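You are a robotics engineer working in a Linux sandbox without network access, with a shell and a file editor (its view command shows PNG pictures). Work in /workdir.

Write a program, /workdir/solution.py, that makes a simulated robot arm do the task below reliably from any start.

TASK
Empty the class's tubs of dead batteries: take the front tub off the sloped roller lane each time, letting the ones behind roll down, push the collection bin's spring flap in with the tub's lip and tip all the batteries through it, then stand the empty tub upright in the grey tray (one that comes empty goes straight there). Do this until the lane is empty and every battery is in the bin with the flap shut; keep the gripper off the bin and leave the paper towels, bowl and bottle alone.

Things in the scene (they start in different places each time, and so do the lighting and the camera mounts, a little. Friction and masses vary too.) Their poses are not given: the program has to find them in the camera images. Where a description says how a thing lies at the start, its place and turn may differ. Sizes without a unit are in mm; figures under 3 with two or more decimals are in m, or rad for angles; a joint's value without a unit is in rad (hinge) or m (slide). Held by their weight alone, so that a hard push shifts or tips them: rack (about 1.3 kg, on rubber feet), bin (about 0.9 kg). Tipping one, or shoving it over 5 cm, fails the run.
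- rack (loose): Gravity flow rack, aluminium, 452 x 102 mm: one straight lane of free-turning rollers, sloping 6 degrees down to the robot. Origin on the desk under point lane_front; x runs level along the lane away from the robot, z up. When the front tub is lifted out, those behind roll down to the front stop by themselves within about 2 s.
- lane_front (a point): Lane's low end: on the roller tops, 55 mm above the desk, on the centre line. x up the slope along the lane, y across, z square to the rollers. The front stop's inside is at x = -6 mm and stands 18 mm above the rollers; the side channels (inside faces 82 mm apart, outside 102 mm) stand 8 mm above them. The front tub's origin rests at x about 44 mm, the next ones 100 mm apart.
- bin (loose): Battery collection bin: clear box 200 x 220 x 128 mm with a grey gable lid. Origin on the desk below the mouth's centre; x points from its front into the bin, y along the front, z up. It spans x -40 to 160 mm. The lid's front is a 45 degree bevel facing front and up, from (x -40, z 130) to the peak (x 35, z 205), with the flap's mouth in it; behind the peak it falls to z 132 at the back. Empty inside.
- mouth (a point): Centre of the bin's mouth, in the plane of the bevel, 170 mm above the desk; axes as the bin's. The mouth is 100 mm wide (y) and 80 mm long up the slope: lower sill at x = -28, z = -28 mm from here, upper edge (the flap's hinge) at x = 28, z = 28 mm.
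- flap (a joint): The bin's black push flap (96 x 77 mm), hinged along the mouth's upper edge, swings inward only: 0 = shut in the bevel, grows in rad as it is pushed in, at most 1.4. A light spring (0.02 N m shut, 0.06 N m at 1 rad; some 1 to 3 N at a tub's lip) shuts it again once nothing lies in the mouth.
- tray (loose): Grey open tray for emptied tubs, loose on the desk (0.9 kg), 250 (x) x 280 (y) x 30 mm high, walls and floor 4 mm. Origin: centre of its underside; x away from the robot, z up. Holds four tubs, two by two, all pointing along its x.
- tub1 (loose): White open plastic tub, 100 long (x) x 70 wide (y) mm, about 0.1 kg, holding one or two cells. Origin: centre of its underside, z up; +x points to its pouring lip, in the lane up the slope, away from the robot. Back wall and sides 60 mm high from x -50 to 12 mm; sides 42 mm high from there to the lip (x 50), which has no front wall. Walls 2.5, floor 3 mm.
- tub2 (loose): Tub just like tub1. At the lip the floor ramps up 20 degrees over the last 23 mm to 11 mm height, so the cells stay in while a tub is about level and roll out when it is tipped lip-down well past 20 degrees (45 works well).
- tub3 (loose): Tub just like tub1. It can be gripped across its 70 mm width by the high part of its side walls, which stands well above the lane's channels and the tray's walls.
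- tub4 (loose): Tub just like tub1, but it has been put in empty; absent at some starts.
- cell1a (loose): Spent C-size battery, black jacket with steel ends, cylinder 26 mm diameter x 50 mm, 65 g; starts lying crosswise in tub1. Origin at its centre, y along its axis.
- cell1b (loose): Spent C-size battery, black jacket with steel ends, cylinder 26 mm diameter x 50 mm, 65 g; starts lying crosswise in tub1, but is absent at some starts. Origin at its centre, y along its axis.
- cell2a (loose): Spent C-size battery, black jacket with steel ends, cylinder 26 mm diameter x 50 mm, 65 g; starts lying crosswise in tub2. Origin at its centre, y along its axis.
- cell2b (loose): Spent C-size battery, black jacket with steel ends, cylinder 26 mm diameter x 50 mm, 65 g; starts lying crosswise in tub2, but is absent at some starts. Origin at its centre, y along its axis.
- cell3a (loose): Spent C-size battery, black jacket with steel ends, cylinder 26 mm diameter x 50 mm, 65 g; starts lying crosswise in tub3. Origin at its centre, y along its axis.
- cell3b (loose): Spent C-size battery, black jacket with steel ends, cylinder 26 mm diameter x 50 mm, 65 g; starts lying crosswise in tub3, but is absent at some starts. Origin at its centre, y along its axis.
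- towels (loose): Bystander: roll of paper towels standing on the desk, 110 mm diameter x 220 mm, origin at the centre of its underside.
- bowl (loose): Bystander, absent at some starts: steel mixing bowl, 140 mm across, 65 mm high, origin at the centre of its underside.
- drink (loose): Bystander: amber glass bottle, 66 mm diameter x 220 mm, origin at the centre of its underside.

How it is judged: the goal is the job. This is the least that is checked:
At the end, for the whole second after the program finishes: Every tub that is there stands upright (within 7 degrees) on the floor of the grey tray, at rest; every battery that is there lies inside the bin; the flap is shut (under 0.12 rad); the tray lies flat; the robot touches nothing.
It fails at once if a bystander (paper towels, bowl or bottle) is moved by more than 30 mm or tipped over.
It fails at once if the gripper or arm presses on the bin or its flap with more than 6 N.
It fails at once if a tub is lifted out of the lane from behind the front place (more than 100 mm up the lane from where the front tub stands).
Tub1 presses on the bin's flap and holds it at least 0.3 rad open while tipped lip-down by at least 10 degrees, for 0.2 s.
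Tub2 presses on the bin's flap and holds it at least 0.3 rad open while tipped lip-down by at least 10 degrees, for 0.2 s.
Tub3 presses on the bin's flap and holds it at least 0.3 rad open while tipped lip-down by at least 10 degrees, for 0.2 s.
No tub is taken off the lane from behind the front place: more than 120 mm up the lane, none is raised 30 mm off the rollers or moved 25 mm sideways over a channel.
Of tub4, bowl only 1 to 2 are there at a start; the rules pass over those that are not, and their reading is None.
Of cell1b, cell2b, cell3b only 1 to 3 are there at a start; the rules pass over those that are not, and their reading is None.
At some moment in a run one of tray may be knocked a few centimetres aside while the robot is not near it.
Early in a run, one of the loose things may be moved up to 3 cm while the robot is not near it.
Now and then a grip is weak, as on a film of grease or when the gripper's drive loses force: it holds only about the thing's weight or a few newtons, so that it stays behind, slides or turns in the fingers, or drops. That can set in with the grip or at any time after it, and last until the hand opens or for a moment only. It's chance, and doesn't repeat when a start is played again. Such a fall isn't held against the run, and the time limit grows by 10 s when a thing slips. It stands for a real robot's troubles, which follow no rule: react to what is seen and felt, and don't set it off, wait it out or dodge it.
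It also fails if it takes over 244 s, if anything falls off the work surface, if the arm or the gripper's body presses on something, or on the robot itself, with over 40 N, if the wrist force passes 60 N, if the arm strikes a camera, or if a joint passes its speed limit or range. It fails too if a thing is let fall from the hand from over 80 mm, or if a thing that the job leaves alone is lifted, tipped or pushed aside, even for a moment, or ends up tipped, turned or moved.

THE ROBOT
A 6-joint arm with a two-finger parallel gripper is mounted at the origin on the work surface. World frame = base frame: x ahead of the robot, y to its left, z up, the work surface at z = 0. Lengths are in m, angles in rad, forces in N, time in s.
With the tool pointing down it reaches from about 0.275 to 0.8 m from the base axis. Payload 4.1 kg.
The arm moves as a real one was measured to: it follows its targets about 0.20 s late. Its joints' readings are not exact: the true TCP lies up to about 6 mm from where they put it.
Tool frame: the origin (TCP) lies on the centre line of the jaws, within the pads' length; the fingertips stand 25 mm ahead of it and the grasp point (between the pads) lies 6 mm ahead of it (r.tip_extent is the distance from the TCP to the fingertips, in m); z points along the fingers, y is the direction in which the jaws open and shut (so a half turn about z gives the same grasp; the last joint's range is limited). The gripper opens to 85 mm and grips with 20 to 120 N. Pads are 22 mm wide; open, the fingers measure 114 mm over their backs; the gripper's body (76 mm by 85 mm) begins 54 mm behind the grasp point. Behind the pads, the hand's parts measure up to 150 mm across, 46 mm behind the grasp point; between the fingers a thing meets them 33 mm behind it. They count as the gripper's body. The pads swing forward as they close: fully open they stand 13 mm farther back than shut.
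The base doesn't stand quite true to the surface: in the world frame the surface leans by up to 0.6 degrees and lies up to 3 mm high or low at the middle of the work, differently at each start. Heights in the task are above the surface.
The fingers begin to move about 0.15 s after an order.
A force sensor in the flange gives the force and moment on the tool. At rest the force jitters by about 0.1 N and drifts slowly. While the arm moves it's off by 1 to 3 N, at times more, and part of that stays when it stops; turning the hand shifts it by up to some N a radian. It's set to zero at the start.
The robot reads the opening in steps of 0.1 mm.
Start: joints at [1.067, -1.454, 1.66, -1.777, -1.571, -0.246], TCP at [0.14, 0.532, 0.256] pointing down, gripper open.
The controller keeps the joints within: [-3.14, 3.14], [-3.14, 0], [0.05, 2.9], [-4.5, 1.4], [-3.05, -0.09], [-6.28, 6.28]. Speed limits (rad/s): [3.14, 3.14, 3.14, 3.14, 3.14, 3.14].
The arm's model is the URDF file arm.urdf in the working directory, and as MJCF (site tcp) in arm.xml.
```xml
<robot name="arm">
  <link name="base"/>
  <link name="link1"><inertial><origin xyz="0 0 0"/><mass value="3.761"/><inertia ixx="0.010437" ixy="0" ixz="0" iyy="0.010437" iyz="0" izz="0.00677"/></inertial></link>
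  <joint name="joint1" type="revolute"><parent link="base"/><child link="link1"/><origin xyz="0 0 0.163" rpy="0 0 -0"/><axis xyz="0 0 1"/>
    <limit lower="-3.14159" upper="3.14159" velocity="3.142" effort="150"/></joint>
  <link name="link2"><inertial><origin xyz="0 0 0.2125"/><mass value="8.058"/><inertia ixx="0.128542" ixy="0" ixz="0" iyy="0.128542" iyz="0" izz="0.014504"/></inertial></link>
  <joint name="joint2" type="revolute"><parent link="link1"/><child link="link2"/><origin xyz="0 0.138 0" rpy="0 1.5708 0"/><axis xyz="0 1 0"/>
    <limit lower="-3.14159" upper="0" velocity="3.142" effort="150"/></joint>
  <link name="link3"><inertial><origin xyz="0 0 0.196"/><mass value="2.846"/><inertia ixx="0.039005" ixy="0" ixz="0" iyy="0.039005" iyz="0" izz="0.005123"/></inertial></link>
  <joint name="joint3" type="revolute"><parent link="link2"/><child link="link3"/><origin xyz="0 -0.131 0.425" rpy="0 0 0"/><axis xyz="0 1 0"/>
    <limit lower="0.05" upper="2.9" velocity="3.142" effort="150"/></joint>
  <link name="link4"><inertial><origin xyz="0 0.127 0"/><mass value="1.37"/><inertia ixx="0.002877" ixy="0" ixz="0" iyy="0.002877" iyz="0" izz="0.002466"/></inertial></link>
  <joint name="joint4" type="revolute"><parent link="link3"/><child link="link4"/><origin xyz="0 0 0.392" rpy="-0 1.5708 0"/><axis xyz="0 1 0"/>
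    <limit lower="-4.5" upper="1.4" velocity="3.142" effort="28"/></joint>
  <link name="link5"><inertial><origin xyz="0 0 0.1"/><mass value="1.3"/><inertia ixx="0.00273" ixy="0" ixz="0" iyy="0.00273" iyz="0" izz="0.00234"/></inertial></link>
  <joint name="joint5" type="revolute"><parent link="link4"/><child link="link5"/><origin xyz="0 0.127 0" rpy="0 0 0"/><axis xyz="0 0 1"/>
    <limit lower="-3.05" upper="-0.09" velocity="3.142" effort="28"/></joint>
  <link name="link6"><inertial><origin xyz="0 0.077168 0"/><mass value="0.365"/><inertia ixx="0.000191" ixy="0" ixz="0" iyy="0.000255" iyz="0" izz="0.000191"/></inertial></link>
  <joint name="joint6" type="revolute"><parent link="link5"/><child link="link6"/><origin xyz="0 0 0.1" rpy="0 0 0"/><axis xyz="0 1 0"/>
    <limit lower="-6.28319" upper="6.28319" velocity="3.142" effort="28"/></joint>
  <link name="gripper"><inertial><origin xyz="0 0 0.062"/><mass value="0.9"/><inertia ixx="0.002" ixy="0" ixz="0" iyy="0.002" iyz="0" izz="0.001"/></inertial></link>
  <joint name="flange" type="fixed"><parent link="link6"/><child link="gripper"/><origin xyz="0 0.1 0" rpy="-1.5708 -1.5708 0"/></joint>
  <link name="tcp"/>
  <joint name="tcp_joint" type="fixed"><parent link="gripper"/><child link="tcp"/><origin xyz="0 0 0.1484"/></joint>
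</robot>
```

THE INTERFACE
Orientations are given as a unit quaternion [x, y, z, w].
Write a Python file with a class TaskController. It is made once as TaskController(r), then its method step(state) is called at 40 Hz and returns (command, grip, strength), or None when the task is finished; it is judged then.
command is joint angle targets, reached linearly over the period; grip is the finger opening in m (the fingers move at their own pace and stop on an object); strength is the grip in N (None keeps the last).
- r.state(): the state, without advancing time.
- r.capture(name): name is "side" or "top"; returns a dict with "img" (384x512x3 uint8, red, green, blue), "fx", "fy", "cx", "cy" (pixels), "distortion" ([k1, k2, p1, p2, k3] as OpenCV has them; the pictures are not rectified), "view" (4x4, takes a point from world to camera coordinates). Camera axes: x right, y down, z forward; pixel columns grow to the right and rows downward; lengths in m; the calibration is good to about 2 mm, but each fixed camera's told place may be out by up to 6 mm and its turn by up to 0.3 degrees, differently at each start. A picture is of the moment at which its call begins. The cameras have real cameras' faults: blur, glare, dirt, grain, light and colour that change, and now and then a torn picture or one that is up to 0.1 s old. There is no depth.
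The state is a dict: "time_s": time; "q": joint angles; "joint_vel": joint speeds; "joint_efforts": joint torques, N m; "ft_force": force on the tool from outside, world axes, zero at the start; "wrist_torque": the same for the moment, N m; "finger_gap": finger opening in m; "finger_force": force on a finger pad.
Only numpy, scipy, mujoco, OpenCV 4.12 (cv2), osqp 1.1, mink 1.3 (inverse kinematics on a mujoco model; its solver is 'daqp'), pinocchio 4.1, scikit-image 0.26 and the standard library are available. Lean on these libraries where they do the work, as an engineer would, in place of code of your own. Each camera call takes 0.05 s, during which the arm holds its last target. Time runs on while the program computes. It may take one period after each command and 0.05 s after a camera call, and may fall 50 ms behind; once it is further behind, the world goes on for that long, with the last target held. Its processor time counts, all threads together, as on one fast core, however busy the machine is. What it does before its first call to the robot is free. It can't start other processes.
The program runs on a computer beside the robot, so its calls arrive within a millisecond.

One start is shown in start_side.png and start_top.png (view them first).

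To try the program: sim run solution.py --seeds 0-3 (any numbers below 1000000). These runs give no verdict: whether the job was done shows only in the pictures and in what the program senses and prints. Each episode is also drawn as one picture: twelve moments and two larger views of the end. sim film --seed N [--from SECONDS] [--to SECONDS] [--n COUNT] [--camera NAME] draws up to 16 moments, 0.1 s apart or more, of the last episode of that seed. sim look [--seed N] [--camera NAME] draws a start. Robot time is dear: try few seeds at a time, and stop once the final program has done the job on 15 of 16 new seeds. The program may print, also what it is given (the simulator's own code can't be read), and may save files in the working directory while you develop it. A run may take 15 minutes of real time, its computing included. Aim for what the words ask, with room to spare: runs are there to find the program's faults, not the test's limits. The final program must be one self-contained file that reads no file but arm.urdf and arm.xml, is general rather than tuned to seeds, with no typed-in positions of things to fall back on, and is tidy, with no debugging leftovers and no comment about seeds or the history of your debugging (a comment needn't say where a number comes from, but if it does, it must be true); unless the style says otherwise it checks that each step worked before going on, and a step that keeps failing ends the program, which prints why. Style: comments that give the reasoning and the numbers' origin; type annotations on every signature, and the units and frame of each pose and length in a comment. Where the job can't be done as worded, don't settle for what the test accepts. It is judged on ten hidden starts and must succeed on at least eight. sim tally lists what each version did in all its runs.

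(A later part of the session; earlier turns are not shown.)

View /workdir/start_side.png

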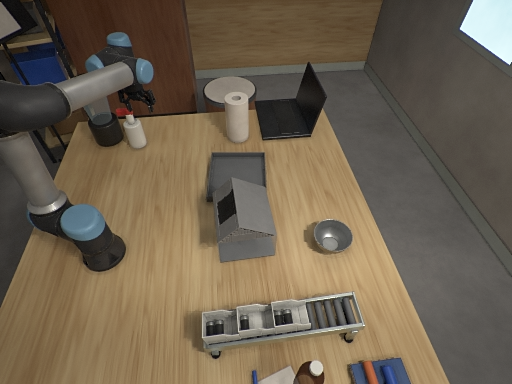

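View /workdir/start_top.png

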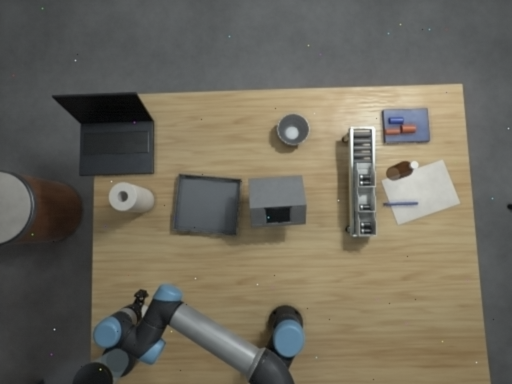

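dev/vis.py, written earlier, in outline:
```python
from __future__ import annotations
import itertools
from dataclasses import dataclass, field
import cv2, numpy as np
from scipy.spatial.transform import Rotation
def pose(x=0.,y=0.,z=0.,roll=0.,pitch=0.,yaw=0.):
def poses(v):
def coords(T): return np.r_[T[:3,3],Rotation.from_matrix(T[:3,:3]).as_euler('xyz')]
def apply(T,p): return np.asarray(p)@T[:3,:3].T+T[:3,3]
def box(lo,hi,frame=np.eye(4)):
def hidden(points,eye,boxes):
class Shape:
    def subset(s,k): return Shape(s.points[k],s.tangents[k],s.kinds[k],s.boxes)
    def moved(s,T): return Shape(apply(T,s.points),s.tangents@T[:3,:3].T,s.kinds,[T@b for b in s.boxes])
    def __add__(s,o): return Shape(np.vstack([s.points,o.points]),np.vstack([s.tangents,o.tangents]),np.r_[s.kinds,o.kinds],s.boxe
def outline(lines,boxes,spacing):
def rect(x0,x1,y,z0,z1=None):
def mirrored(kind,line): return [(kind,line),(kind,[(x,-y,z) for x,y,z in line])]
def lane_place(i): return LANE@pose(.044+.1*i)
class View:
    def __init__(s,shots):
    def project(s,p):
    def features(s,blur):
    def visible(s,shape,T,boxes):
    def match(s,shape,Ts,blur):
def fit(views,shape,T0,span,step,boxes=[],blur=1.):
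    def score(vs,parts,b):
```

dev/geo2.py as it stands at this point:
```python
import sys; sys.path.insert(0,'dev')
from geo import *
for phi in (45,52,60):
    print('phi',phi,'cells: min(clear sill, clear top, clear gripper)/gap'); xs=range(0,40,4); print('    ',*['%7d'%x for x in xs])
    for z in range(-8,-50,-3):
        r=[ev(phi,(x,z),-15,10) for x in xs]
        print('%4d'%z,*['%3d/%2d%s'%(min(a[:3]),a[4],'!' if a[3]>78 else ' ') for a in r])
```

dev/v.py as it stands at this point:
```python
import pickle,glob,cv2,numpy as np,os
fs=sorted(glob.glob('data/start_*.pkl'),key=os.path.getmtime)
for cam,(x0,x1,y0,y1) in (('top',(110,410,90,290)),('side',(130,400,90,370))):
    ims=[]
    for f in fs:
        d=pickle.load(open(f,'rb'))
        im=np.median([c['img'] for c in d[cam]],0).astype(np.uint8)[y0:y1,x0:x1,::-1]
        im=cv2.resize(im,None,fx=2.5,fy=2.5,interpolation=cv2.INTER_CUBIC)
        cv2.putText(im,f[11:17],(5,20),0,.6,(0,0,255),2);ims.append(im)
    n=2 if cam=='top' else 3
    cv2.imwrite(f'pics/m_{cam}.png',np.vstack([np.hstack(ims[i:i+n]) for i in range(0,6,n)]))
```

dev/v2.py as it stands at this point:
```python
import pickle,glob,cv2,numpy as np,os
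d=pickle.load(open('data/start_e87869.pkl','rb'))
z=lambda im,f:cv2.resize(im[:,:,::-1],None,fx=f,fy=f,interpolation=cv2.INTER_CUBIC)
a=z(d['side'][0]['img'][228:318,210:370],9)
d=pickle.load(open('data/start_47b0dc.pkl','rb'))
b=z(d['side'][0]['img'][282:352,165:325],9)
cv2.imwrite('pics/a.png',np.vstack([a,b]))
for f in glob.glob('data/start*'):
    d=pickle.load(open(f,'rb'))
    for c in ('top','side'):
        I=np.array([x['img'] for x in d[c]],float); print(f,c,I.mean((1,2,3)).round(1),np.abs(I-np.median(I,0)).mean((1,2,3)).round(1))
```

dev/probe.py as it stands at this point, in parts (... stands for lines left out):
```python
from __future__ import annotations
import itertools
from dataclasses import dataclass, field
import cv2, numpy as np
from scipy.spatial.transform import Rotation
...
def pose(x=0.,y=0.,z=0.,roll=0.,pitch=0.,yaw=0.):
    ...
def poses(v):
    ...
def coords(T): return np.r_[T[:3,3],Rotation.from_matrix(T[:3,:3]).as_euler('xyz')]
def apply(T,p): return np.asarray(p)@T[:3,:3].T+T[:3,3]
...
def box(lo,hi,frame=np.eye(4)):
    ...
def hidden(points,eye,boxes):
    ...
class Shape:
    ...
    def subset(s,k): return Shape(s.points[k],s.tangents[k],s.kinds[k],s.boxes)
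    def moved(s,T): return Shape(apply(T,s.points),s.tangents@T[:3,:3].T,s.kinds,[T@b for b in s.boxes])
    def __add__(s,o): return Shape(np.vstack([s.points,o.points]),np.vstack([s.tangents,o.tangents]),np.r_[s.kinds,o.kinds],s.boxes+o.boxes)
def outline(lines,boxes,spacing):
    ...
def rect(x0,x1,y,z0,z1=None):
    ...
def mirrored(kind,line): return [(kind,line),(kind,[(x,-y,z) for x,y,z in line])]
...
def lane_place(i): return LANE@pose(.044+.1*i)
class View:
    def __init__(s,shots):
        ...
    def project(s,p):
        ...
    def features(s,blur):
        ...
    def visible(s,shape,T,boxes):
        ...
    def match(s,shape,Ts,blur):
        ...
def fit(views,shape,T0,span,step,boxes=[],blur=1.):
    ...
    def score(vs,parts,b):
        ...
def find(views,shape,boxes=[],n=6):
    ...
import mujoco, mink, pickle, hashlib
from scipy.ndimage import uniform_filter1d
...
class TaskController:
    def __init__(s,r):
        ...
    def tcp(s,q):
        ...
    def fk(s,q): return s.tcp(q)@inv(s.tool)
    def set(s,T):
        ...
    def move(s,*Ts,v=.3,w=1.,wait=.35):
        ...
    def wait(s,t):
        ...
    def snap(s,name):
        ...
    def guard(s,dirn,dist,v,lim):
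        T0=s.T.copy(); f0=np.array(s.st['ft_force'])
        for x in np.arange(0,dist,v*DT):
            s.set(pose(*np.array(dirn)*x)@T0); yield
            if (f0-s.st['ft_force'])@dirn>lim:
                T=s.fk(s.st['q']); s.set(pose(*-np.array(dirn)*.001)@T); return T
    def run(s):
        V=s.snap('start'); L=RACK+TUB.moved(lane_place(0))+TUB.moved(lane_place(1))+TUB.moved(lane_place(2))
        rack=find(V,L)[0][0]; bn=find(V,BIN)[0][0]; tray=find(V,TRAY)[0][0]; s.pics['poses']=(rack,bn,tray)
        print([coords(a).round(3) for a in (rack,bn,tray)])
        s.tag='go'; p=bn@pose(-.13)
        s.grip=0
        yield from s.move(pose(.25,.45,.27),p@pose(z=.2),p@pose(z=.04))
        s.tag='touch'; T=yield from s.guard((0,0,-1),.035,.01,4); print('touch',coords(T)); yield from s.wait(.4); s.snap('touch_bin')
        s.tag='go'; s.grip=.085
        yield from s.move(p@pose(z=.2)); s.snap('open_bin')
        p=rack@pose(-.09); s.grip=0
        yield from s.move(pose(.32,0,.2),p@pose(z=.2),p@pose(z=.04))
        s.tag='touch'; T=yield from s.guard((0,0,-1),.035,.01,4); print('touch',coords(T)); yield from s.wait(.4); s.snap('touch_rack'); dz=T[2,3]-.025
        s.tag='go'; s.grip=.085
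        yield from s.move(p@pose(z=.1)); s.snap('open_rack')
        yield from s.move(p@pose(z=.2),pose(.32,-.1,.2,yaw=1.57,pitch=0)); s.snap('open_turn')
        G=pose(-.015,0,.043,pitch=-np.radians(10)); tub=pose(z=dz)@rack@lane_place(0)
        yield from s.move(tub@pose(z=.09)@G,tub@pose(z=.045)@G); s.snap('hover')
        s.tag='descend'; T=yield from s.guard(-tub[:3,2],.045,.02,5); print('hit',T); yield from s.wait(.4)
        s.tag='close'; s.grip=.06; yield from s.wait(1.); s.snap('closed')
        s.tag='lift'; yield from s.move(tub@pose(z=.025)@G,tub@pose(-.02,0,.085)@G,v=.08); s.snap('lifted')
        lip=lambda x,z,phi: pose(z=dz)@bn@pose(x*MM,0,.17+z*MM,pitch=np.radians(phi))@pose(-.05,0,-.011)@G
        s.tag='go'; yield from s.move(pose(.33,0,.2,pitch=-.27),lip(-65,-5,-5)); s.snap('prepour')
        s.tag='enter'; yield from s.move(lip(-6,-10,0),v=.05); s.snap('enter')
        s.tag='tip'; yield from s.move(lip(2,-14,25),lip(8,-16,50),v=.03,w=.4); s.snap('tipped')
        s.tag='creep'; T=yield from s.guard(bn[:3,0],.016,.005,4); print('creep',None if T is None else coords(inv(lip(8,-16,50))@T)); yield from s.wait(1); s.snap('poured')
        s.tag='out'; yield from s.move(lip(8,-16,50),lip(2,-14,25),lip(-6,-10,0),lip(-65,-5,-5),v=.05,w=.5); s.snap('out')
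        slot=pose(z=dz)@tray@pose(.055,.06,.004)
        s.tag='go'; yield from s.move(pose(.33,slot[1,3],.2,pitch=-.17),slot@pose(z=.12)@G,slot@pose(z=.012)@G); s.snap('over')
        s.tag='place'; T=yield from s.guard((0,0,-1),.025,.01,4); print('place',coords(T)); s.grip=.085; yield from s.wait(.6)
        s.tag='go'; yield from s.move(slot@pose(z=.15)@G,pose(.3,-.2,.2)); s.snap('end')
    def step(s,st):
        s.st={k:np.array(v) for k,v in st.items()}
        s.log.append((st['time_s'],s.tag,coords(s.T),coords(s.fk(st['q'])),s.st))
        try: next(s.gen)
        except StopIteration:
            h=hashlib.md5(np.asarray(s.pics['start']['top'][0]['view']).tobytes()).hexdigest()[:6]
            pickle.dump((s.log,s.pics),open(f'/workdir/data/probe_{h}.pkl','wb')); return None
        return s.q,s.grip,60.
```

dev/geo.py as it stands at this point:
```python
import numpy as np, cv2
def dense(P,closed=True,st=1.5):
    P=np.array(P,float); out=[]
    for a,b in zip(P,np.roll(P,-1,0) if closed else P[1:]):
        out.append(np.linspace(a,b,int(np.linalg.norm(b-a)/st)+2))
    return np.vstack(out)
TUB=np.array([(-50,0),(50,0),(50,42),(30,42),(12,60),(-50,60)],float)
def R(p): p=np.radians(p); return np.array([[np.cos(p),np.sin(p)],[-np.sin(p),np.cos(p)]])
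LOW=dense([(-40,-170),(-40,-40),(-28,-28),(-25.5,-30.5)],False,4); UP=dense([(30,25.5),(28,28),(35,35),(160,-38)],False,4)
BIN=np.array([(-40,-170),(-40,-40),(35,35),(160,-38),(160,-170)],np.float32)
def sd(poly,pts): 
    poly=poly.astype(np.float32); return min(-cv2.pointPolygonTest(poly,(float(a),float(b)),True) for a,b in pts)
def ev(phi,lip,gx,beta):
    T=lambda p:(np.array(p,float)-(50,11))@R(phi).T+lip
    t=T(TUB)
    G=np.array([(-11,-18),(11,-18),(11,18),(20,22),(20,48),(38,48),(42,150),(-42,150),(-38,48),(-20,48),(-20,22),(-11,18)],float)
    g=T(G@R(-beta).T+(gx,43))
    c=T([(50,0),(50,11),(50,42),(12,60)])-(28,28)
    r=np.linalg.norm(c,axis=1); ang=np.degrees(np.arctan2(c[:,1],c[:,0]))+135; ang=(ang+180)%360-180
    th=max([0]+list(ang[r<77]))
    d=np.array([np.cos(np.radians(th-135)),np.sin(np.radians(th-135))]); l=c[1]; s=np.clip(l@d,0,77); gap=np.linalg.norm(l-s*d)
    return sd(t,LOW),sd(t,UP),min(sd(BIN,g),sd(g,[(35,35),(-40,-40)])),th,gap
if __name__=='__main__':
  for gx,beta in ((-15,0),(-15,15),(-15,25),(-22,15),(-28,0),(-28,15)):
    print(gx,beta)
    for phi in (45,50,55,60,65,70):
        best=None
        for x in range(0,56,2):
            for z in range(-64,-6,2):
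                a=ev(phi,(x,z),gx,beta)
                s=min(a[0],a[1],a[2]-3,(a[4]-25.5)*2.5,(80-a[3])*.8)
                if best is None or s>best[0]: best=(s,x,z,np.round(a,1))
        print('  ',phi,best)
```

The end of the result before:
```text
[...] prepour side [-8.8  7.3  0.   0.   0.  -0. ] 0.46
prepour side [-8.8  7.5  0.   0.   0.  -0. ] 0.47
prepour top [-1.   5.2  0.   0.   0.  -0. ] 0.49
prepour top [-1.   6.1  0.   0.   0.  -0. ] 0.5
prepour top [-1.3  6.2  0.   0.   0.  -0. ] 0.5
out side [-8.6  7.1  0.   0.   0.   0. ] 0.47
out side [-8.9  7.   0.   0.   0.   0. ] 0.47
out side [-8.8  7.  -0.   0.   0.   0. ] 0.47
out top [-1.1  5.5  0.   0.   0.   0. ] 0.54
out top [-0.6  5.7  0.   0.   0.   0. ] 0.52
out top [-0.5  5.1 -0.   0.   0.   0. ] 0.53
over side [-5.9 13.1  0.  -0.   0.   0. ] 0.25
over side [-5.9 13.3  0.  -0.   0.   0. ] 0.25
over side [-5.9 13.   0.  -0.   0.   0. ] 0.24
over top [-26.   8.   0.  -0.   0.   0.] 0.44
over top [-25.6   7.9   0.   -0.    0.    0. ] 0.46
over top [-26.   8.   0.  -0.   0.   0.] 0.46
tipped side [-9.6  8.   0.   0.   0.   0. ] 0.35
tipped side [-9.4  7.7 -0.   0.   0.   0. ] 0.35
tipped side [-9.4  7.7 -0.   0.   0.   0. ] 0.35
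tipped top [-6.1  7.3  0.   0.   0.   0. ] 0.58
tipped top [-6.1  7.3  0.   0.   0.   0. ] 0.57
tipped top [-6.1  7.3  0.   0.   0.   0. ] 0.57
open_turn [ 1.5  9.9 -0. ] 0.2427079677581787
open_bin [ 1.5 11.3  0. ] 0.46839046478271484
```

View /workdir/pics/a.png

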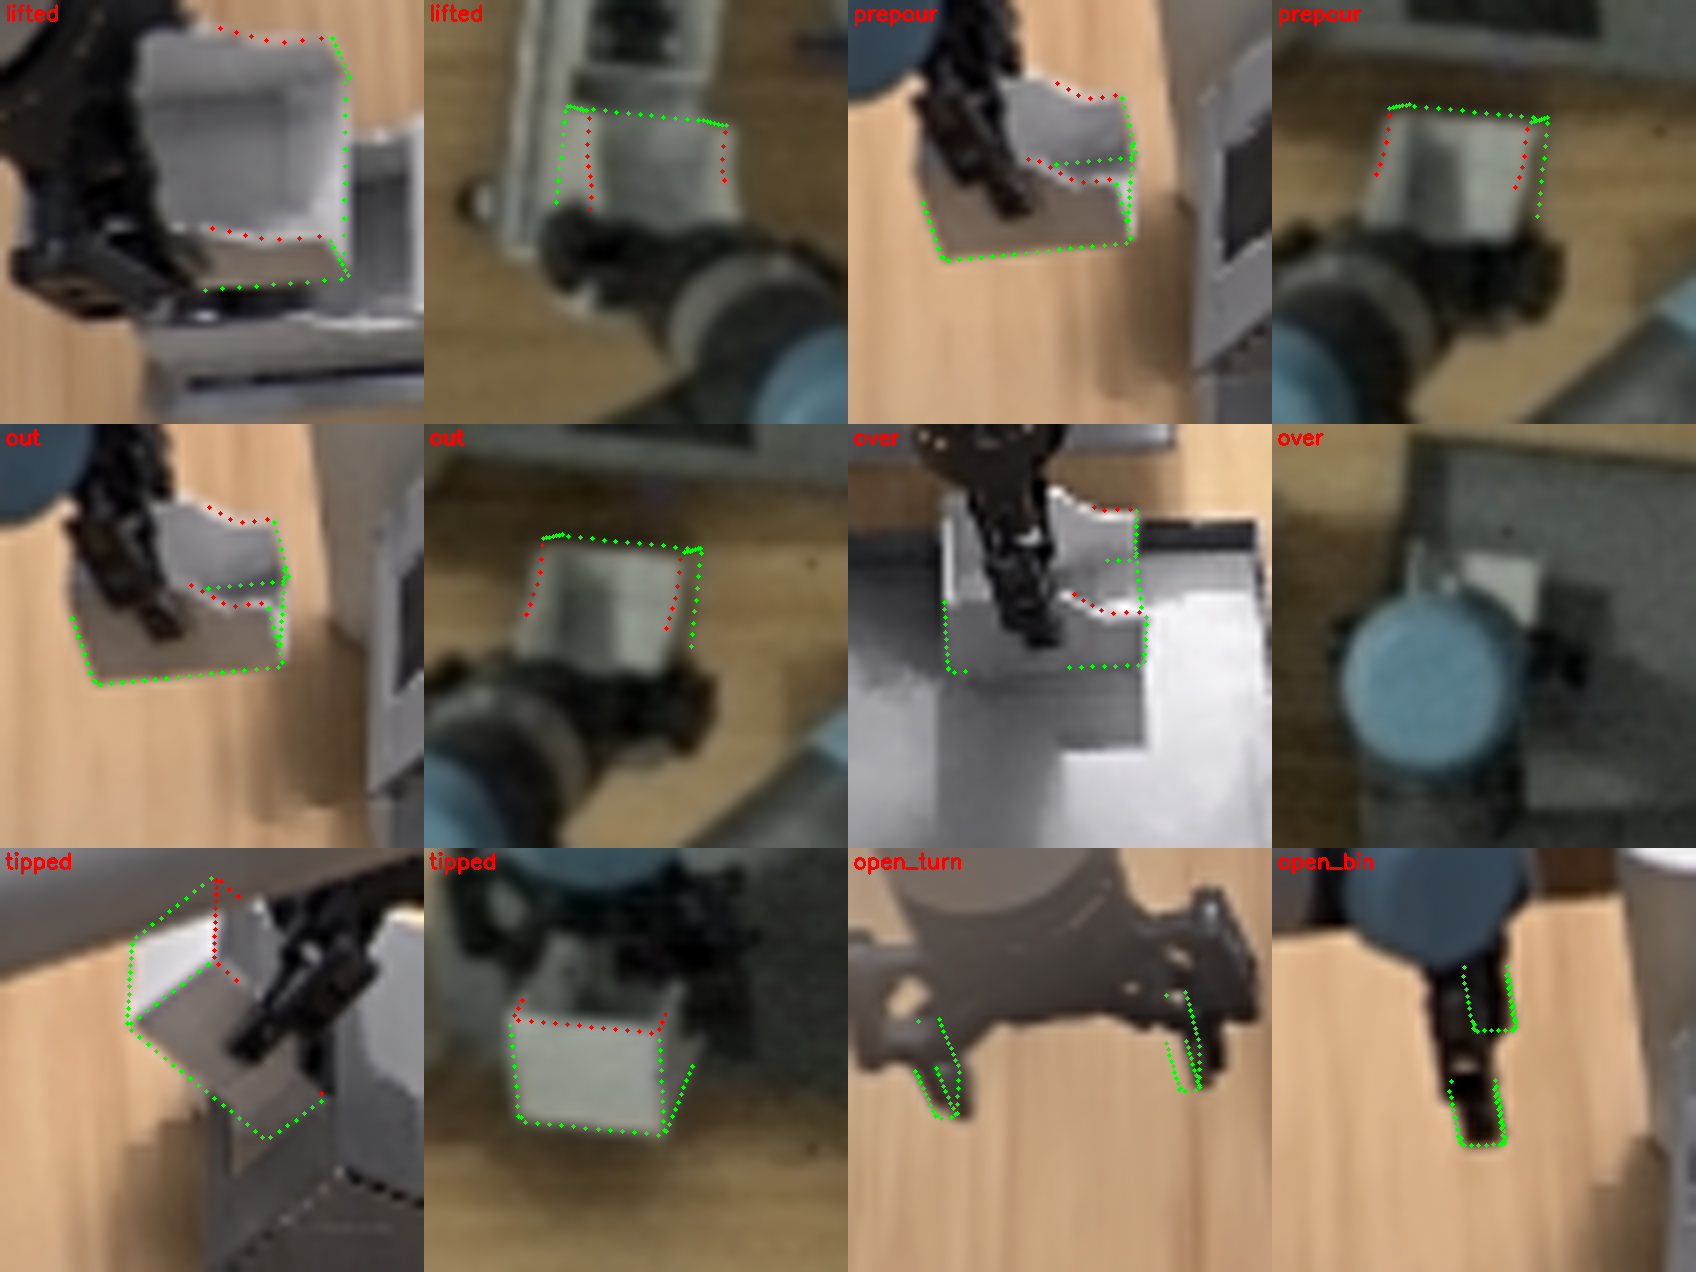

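```bash
cd /workdir; export OMP_NUM_THREADS=1 OPENBLAS_NUM_THREADS=1; cat > dev/t4.py <<'E'
import sys,pickle,glob,os; sys.path.insert(0,'dev')
from vis import *
LOADED=RACK+TUB.moved(lane_place(0))+TUB.moved(lane_place(1))+TUB.moved(lane_place(2))
acc={-34:[],34:[]}; known={}
for f in sorted(glob.glob('data/start_*.pkl')):
    d=pickle.load(open(f,'rb')); V=[View(d[c][:3]) for c in ('side','top')]
    T=find(V,LOADED)[0][0]; known[f]=T; v=V[0]
    for i in range(3):
        t,s=fit([v],TUB.subset(TUB.kinds==RIM),T@lane_place(i),(.012,.016,0,0,0,.06),(.002,.002,0,0,0,.02))
        X,Z=np.meshgrid(np.arange(-65,65,.125),np.arange(75,-15,-.125))
        for y in acc:
            u=v.project(apply(t,np.dstack([X,X*0+y,Z])*MM)).astype(np.float32)
            acc[y].append(cv2.remap(v.rgb,u[...,0],u[...,1],cv2.INTER_CUBIC))
o=[]
for y in acc:
    a=np.mean(acc[y],0)[...,::-1]; a=np.clip((a-40)*1.5,0,255).astype(np.uint8).copy()
    for x,z in [(-50,60),(12,60),(27,42),(30,42),(50,42),(50,0),(-50,0),(50,11)]: cv2.circle(a,(int((x+65)*8),int((75-z)*8)),3,(0,0,255),-1)
    o.append(a)
cv2.imwrite('pics/a.png',np.vstack(o))
E
python dev/t4.py
python - <<'E'
s=open('dev/probe.py').read()
a=s.index("    def run(s):"); b=s.index("    def step(s,st):")
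s=s[:a]+'''    def run(s):
        import time
        t=time.time(); s.pics['start']={'top':[s.r.capture('top')]}; t1=time.time()
        yield from s.move(pose(.33,.25,.3,yaw=1.5),pose(.30,-.15,.28,yaw=1.9),v=.4); t2=time.time()
        s.pics['f']={'side':[s.r.capture('side') for _ in range(2)],'T':s.fk(s.st['q'])}
        print('wall',t1-t,t2-t1,time.time()-t2,s.st['time_s'])
'''+s[b:]
open('dev/probe2.py','w').write(s.replace('probe_{h}','fing_{h}'))
E
time sim run dev/probe2.py --seeds 0-3 | grep -E "^seed|wall"
```

View /workdir/pics/a.png

```text
seed 0: ran (4.2 s)
    wall 0.9706077575683594 12.093325853347778 2.399991512298584 2.8
seed 1: ran (4.2 s)
    wall 0.542515754699707 7.627180814743042 3.690225601196289 2.8
seed 2: ran (4.2 s)
    wall 0.6557879447937012 12.082108497619629 2.752146005630493 2.8
seed 3: ran (4.2 s)
    wall 0.2559981346130371 9.639759063720703 3.0875864028930664 2.8
seed 0 drawn, picture: /workdir/pics/film_25_0.png
seed 1 drawn, picture: /workdir/pics/film_25_1.png
seed 2 drawn, picture: /workdir/pics/film_25_2.png
seed 3 drawn, picture: /workdir/pics/film_25_3.png

real	0m30.634s
user	0m0.068s
sys	0m0.027s
```

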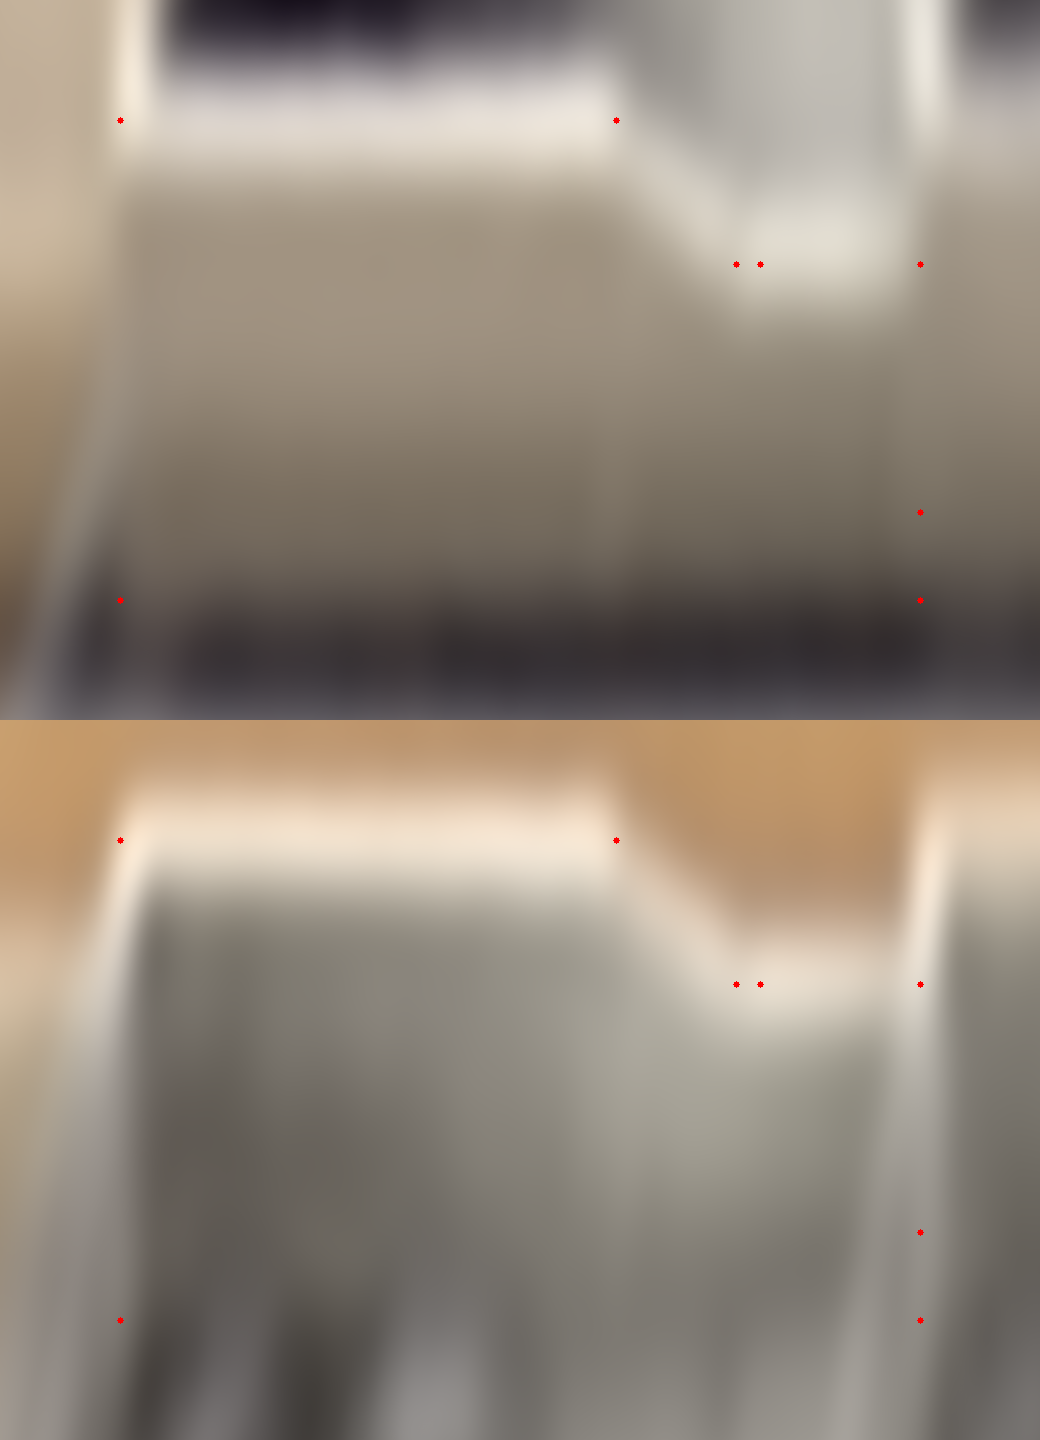

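```bash
cd /workdir; sed -i 's/(50,42),(30,42),(12,60)/(50,42),(27,42),(12,60)/' dev/geo.py; cat > dev/geo2.py <<'E'
import sys; sys.path.insert(0,'dev')
from geo import *
D=dense(TUB,st=1.)
def flap(phi,lip):
    c=(D-(50,11))@R(phi).T+lip-(28,28); r=np.linalg.norm(c,axis=1); a=(np.degrees(np.arctan2(c[:,1],c[:,0]))+135+180)%360-180; a[(r>77)|(a>130)]=-999
    i=a.argmax(); th=max(a[i],0); d=np.array([np.cos(np.radians(th-135)),np.sin(np.radians(th-135))]); l=np.array(lip)-28.; gap=np.linalg.norm(l-np.clip(l@d,0,77)*d)
    F=(.02+.04*np.radians(th))/r[i]*1000; return th,gap,F*np.cos(np.radians(th-45)),F*np.sin(np.radians(th-45))
if __name__=='__main__':
  for phi in (40,45,50,55,60,65,70,75):
    for z in range(-12,-58,-6):
        xs=np.arange(-20,45,.5); g=np.array([flap(phi,(x,z))[1] if x-z>5 else 0 for x in xs]); 
        if g.max()<28: continue
        x26=xs[np.argmax(g>=26)]; x=xs[np.argmax(g>=28)]; f=flap(phi,(x,z))
        print(phi,z,'x26',x26,'x28',x,'th %.0f Fx %.1f Fup %.1f'%(f[0],f[2],f[3]),'sill %.0f top %.0f'%ev(phi,(x,z),-15,10)[:2],'grip',[round(ev(phi,(x,z),gx,b)[2]) for gx,b in((-15,10),(-15,25),(-22,15),(-33,15))])
E
python dev/geo2.py
cat > dev/t5.py <<'E'
import sys,pickle,glob; sys.path.insert(0,'dev')
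from vis import *
o=[]
for f in glob.glob('data/fing_*'):
    d=pickle.load(open(f,'rb'))[1]['f']; v=View(d['side'][:1]); u=v.project(apply(d['T'],(0,0,.02))).round(); h=44;F=10
    im=cv2.resize(cv2.getRectSubPix(v.rgb[...,::-1].astype(np.uint8).copy(),(2*h+1,2*h+1),tuple(map(float,u))),None,fx=F,fy=F,interpolation=cv2.INTER_CUBIC)
    for p in itertools.product((-11,11),(-50,-42.5,42.5,50),(-12,25)): cv2.circle(im,tuple(int(a) for a in (v.project(apply(d['T'],np.array(p)*MM))-u+h+.5)*F),3,(0,255,0),-1)
    o.append(im)
cv2.imwrite('pics/a.png',np.vstack([np.hstack(o[:2]),np.hstack(o[2:])]))
E
python dev/t5.py
```

View /workdir/pics/a.png

```text
40 -12 x26 13.5 x28 16.0 th 71 Fx 3.5 Fup 1.7 sill 30 top 7 grip [32, 29, 38, 49]
40 -18 x26 15.0 x28 18.5 th 70 Fx 2.5 Fup 1.2 sill 27 top 7 grip [26, 23, 32, 43]
40 -24 x26 17.0 x28 21.0 th 70 Fx 2.0 Fup 0.9 sill 24 top 5 grip [20, 17, 26, 37]
40 -30 x26 19.0 x28 24.0 th 70 Fx 1.7 Fup 0.8 sill 21 top 2 grip [14, 11, 20, 31]
40 -36 x26 20.5 x28 26.5 th 70 Fx 1.4 Fup 0.6 sill 18 top 1 grip [8, 5, 14, 25]
40 -42 x26 22.5 x28 29.5 th 71 Fx 7.0 Fup 3.4 sill 15 top 3 grip [2, -2, 7, 18]
40 -48 x26 24.5 x28 32.0 th 70 Fx 1.1 Fup 0.5 sill 12 top 6 grip [-4, -8, 1, 12]
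40 -54 x26 26.0 x28 35.0 th 70 Fx 2.8 Fup 1.3 sill 10 top 9 grip [-11, -14, -5, 6]
45 -12 x26 10.0 x28 13.0 th 66 Fx 3.2 Fup 1.2 sill 29 top 8 grip [33, 30, 39, 50]
45 -18 x26 11.5 x28 15.0 th 65 Fx 2.4 Fup 0.9 sill 26 top 7 grip [26, 24, 33, 44]
45 -24 x26 12.5 x28 17.0 th 65 Fx 1.9 Fup 0.7 sill 24 top 4 grip [20, 18, 28, 39]
45 -30 x26 14.0 x28 19.0 th 65 Fx 1.6 Fup 0.6 sill 21 top 2 grip [14, 13, 22, 33]
45 -36 x26 15.5 x28 21.5 th 72 Fx 22.4 Fup 11.6 sill 18 top 1 grip [8, 7, 16, 27]
45 -42 x26 16.5 x28 23.5 th 66 Fx 6.8 Fup 2.6 sill 16 top 3 grip [3, 1, 10, 21]
45 -48 x26 18.0 x28 25.5 th 65 Fx 4.0 Fup 1.5 sill 13 top 6 grip [-3, -5, 5, 16]
45 -54 x26 19.0 x28 27.5 th 65 Fx 1.0 Fup 0.3 sill 10 top 9 grip [-9, -10, -1, 10]
50 -12 x26 7.0 x28 9.5 th 60 Fx 2.9 Fup 0.8 sill 28 top 9 grip [30, 30, 40, 51]
50 -18 x26 7.5 x28 11.5 th 61 Fx 2.2 Fup 0.6 sill 25 top 6 grip [24, 25, 33, 44]
50 -24 x26 8.5 x28 13.0 th 60 Fx 1.8 Fup 0.5 sill 23 top 3 grip [18, 19, 28, 38]
50 -30 x26 9.0 x28 14.5 th 60 Fx 1.5 Fup 0.4 sill 20 top 1 grip [13, 14, 22, 33]
50 -36 x26 10.0 x28 16.0 th 63 Fx 17.1 Fup 5.6 sill 17 top 1 grip [7, 9, 16, 27]
50 -42 x26 10.5 x28 17.5 th 61 Fx 6.2 Fup 1.7 sill 15 top 4 grip [2, 3, 11, 22]
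50 -48 x26 11.5 x28 19.0 th 60 Fx 3.8 Fup 1.0 sill 12 top 7 grip [-3, -2, 6, 17]
50 -54 x26 11.5 x28 20.5 th 60 Fx 2.7 Fup 0.7 sill 9 top 9 grip [-9, -7, 0, 11]
55 -12 x26 3.5 x28 6.5 th 55 Fx 2.5 Fup 0.4 sill 26 top 8 grip [28, 30, 37, 48]
55 -18 x26 4.0 x28 7.5 th 55 Fx 2.0 Fup 0.3 sill 23 top 6 grip [22, 25, 31, 42]
55 -24 x26 4.0 x28 8.5 th 55 Fx 1.7 Fup 0.3 sill 21 top 3 grip [16, 20, 25, 36]
55 -30 x26 4.5 x28 9.5 th 55 Fx 1.4 Fup 0.2 sill 18 top 0 grip [11, 15, 20, 31]
55 -36 x26 4.5 x28 10.5 th 55 Fx 11.9 Fup 2.1 sill 15 top 2 grip [6, 10, 14, 25]
55 -42 x26 4.5 x28 11.5 th 55 Fx 5.3 Fup 0.9 sill 13 top 5 grip [1, 5, 10, 20]
55 -48 x26 5.0 x28 12.5 th 55 Fx 1.0 Fup 0.2 sill 10 top 7 grip [-4, 0, 5, 15]
55 -54 x26 3.5 x28 13.5 th 55 Fx 0.9 Fup 0.1 sill 7 top 10 grip [-9, -5, 0, 10]
60 -12 x26 0.0 x28 3.5 th 50 Fx 2.2 Fup 0.2 sill 23 top 7 grip [25, 30, 34, 45]
60 -18 x26 0.0 x28 4.0 th 50 Fx 1.8 Fup 0.2 sill 21 top 4 grip [19, 25, 28, 39]
60 -24 x26 -0.5 x28 4.5 th 50 Fx 1.5 Fup 0.1 sill 18 top 2 grip [13, 20, 23, 34]
60 -30 x26 -1.0 x28 5.0 th 81 Fx 84.3 Fup 62.0 sill 16 top -0 grip [8, 15, 17, 28]
60 -36 x26 -1.0 x28 5.5 th 53 Fx 8.5 Fup 1.2 sill 13 top 2 grip [3, 9, 12, 23]
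60 -42 x26 -1.5 x28 6.0 th 52 Fx 4.4 Fup 0.5 sill 11 top 5 grip [-2, 5, 7, 18]
60 -48 x26 -2.0 x28 6.5 th 51 Fx 3.0 Fup 0.3 sill 8 top 8 grip [-7, 0, 3, 13]
60 -54 x26 -20.0 x28 5.5 th 49 Fx 0.8 Fup 0.1 sill 4 top 11 grip [-11, -3, -1, 10]
65 -12 x26 -3.5 x28 0.0 th 45 Fx 1.9 Fup 0.0 sill 21 top 6 grip [22, 29, 31, 42]
65 -18 x26 -4.5 x28 0.0 th 45 Fx 1.6 Fup 0.0 sill 17 top 4 grip [16, 24, 25, 36]
65 -24 x26 -5.5 x28 0.0 th 45 Fx 1.3 Fup 0.0 sill 15 top 1 grip [10, 18, 20, 31]
65 -30 x26 -6.0 x28 0.0 th 52 Fx 19.4 Fup 2.4 sill 12 top 1 grip [5, 12, 14, 25]
65 -36 x26 -7.0 x28 0.0 th 47 Fx 6.0 Fup 0.2 sill 10 top 3 grip [0, 7, 9, 20]
65 -42 x26 -8.0 x28 -0.5 th 45 Fx 0.9 Fup -0.0 sill 7 top 6 grip [-4, 3, 5, 16]
65 -48 x26 -10.0 x28 -0.5 th 45 Fx 0.8 Fup -0.0 sill 4 top 9 grip [-9, -1, 1, 11]
65 -54 x26 -20.0 x28 -5.0 th 41 Fx 0.7 Fup -0.0 sill -2 top 16 grip [-12, -3, -1, 9]
70 -12 x26 -6.5 x28 -3.5 th 40 Fx 1.6 Fup -0.1 sill 19 top 5 grip [19, 26, 28, 39]
70 -18 x26 -9.0 x28 -4.0 th 40 Fx 1.4 Fup -0.1 sill 14 top 2 grip [13, 20, 22, 33]
70 -24 x26 -10.5 x28 -5.0 th 40 Fx 1.1 Fup -0.1 sill 10 top 0 grip [7, 15, 17, 28]
70 -30 x26 -12.0 x28 -5.5 th 40 Fx 8.6 Fup -0.7 sill 8 top 2 grip [2, 9, 11, 22]
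70 -36 x26 -13.0 x28 -6.0 th 40 Fx 4.1 Fup -0.3 sill 5 top 5 grip [-3, 4, 7, 17]
70 -42 x26 -14.5 x28 -6.5 th 40 Fx 2.7 Fup -0.2 sill 3 top 7 grip [-7, 0, 2, 13]
70 -48 x26 -20.0 x28 -7.5 th 39 Fx 0.7 Fup -0.1 sill -0 top 10 grip [-12, -3, -2, 8]
70 -54 x26 -20.0 x28 -20.0 th 30 Fx 0.5 Fup -0.1 sill -14 top 24 grip [-16, -2, -6, 1]
75 -12 x26 -6.5 x28 -6.5 th 37 Fx 1.4 Fup -0.2 sill 17 top 3 grip [15, 23, 25, 35]
75 -18 x26 -12.5 x28 -8.5 th 35 Fx 1.1 Fup -0.2 sill 11 top 1 grip [9, 17, 19, 30]
75 -24 x26 -16.0 x28 -10.0 th 35 Fx 1.0 Fup -0.2 sill 6 top 1 grip [4, 11, 13, 24]
75 -30 x26 -18.0 x28 -11.0 th 35 Fx 5.0 Fup -0.9 sill 3 top 4 grip [-1, 5, 8, 19]
75 -36 x26 -20.0 x28 -12.0 th 35 Fx 3.0 Fup -0.5 sill 1 top 6 grip [-6, 1, 3, 14]
75 -42 x26 -20.0 x28 -13.0 th 35 Fx 2.1 Fup -0.4 sill -2 top 9 grip [-11, -3, -1, 9]
75 -48 x26 -20.0 x28 -20.0 th 30 Fx 0.6 Fup -0.1 sill -10 top 17 grip [-14, -3, -3, 5]
75 -54 x26 -20.0 x28 -20.0 th 31 Fx 0.5 Fup -0.1 sill -12 top 19 grip [-19, -7, -8, -1]
```

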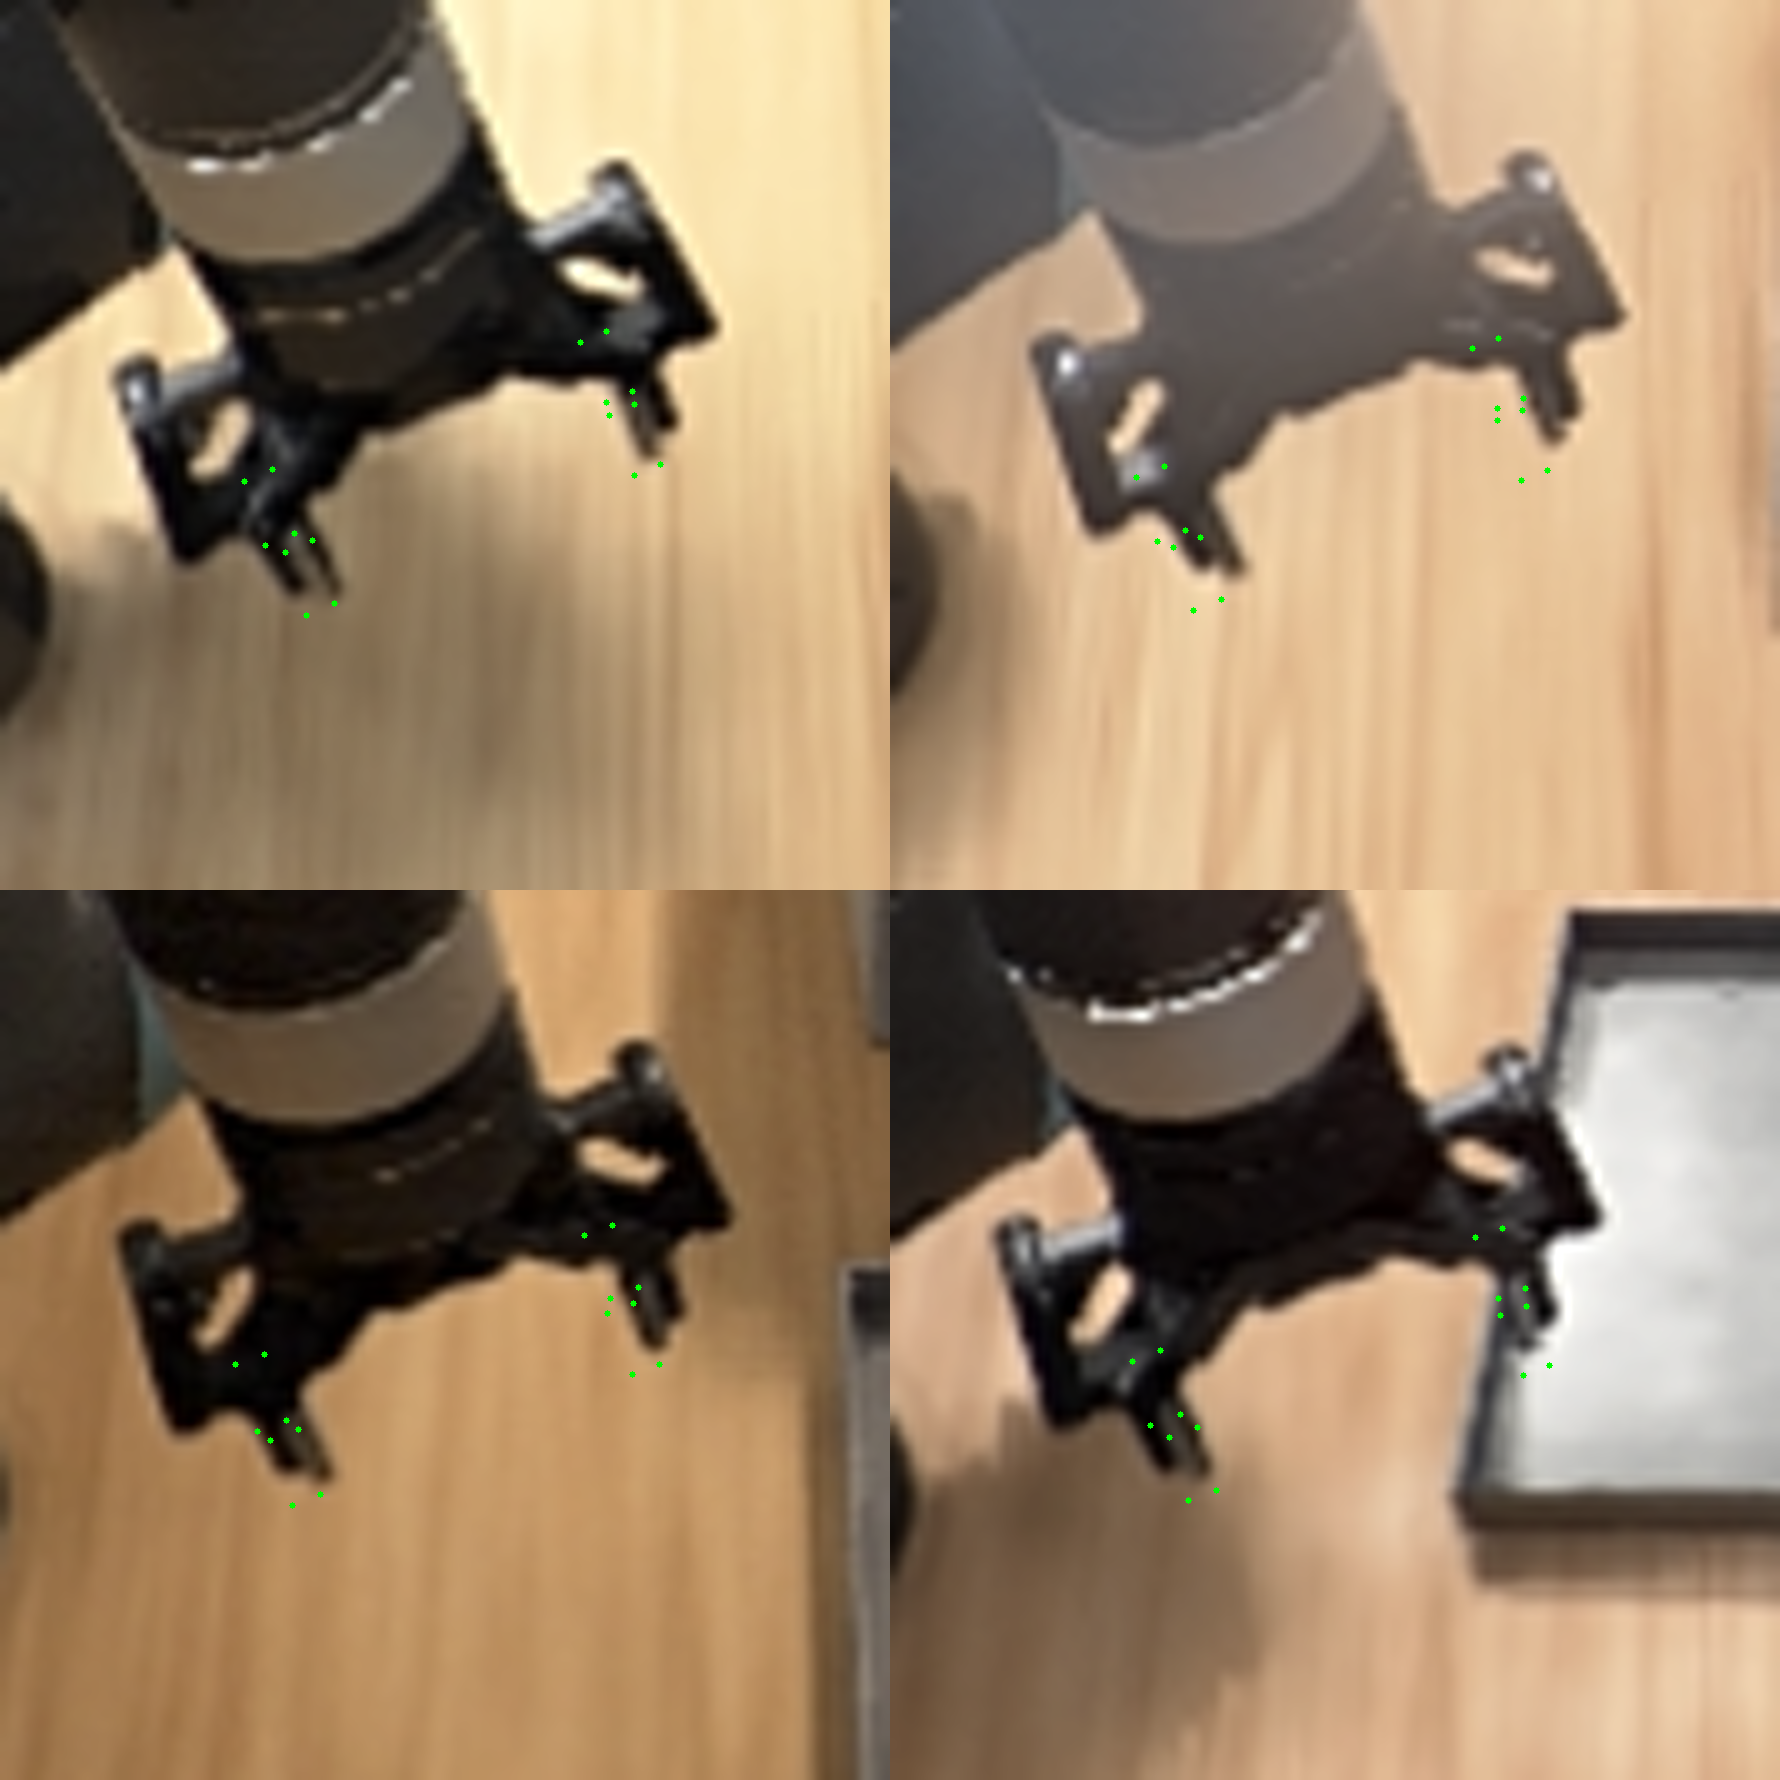

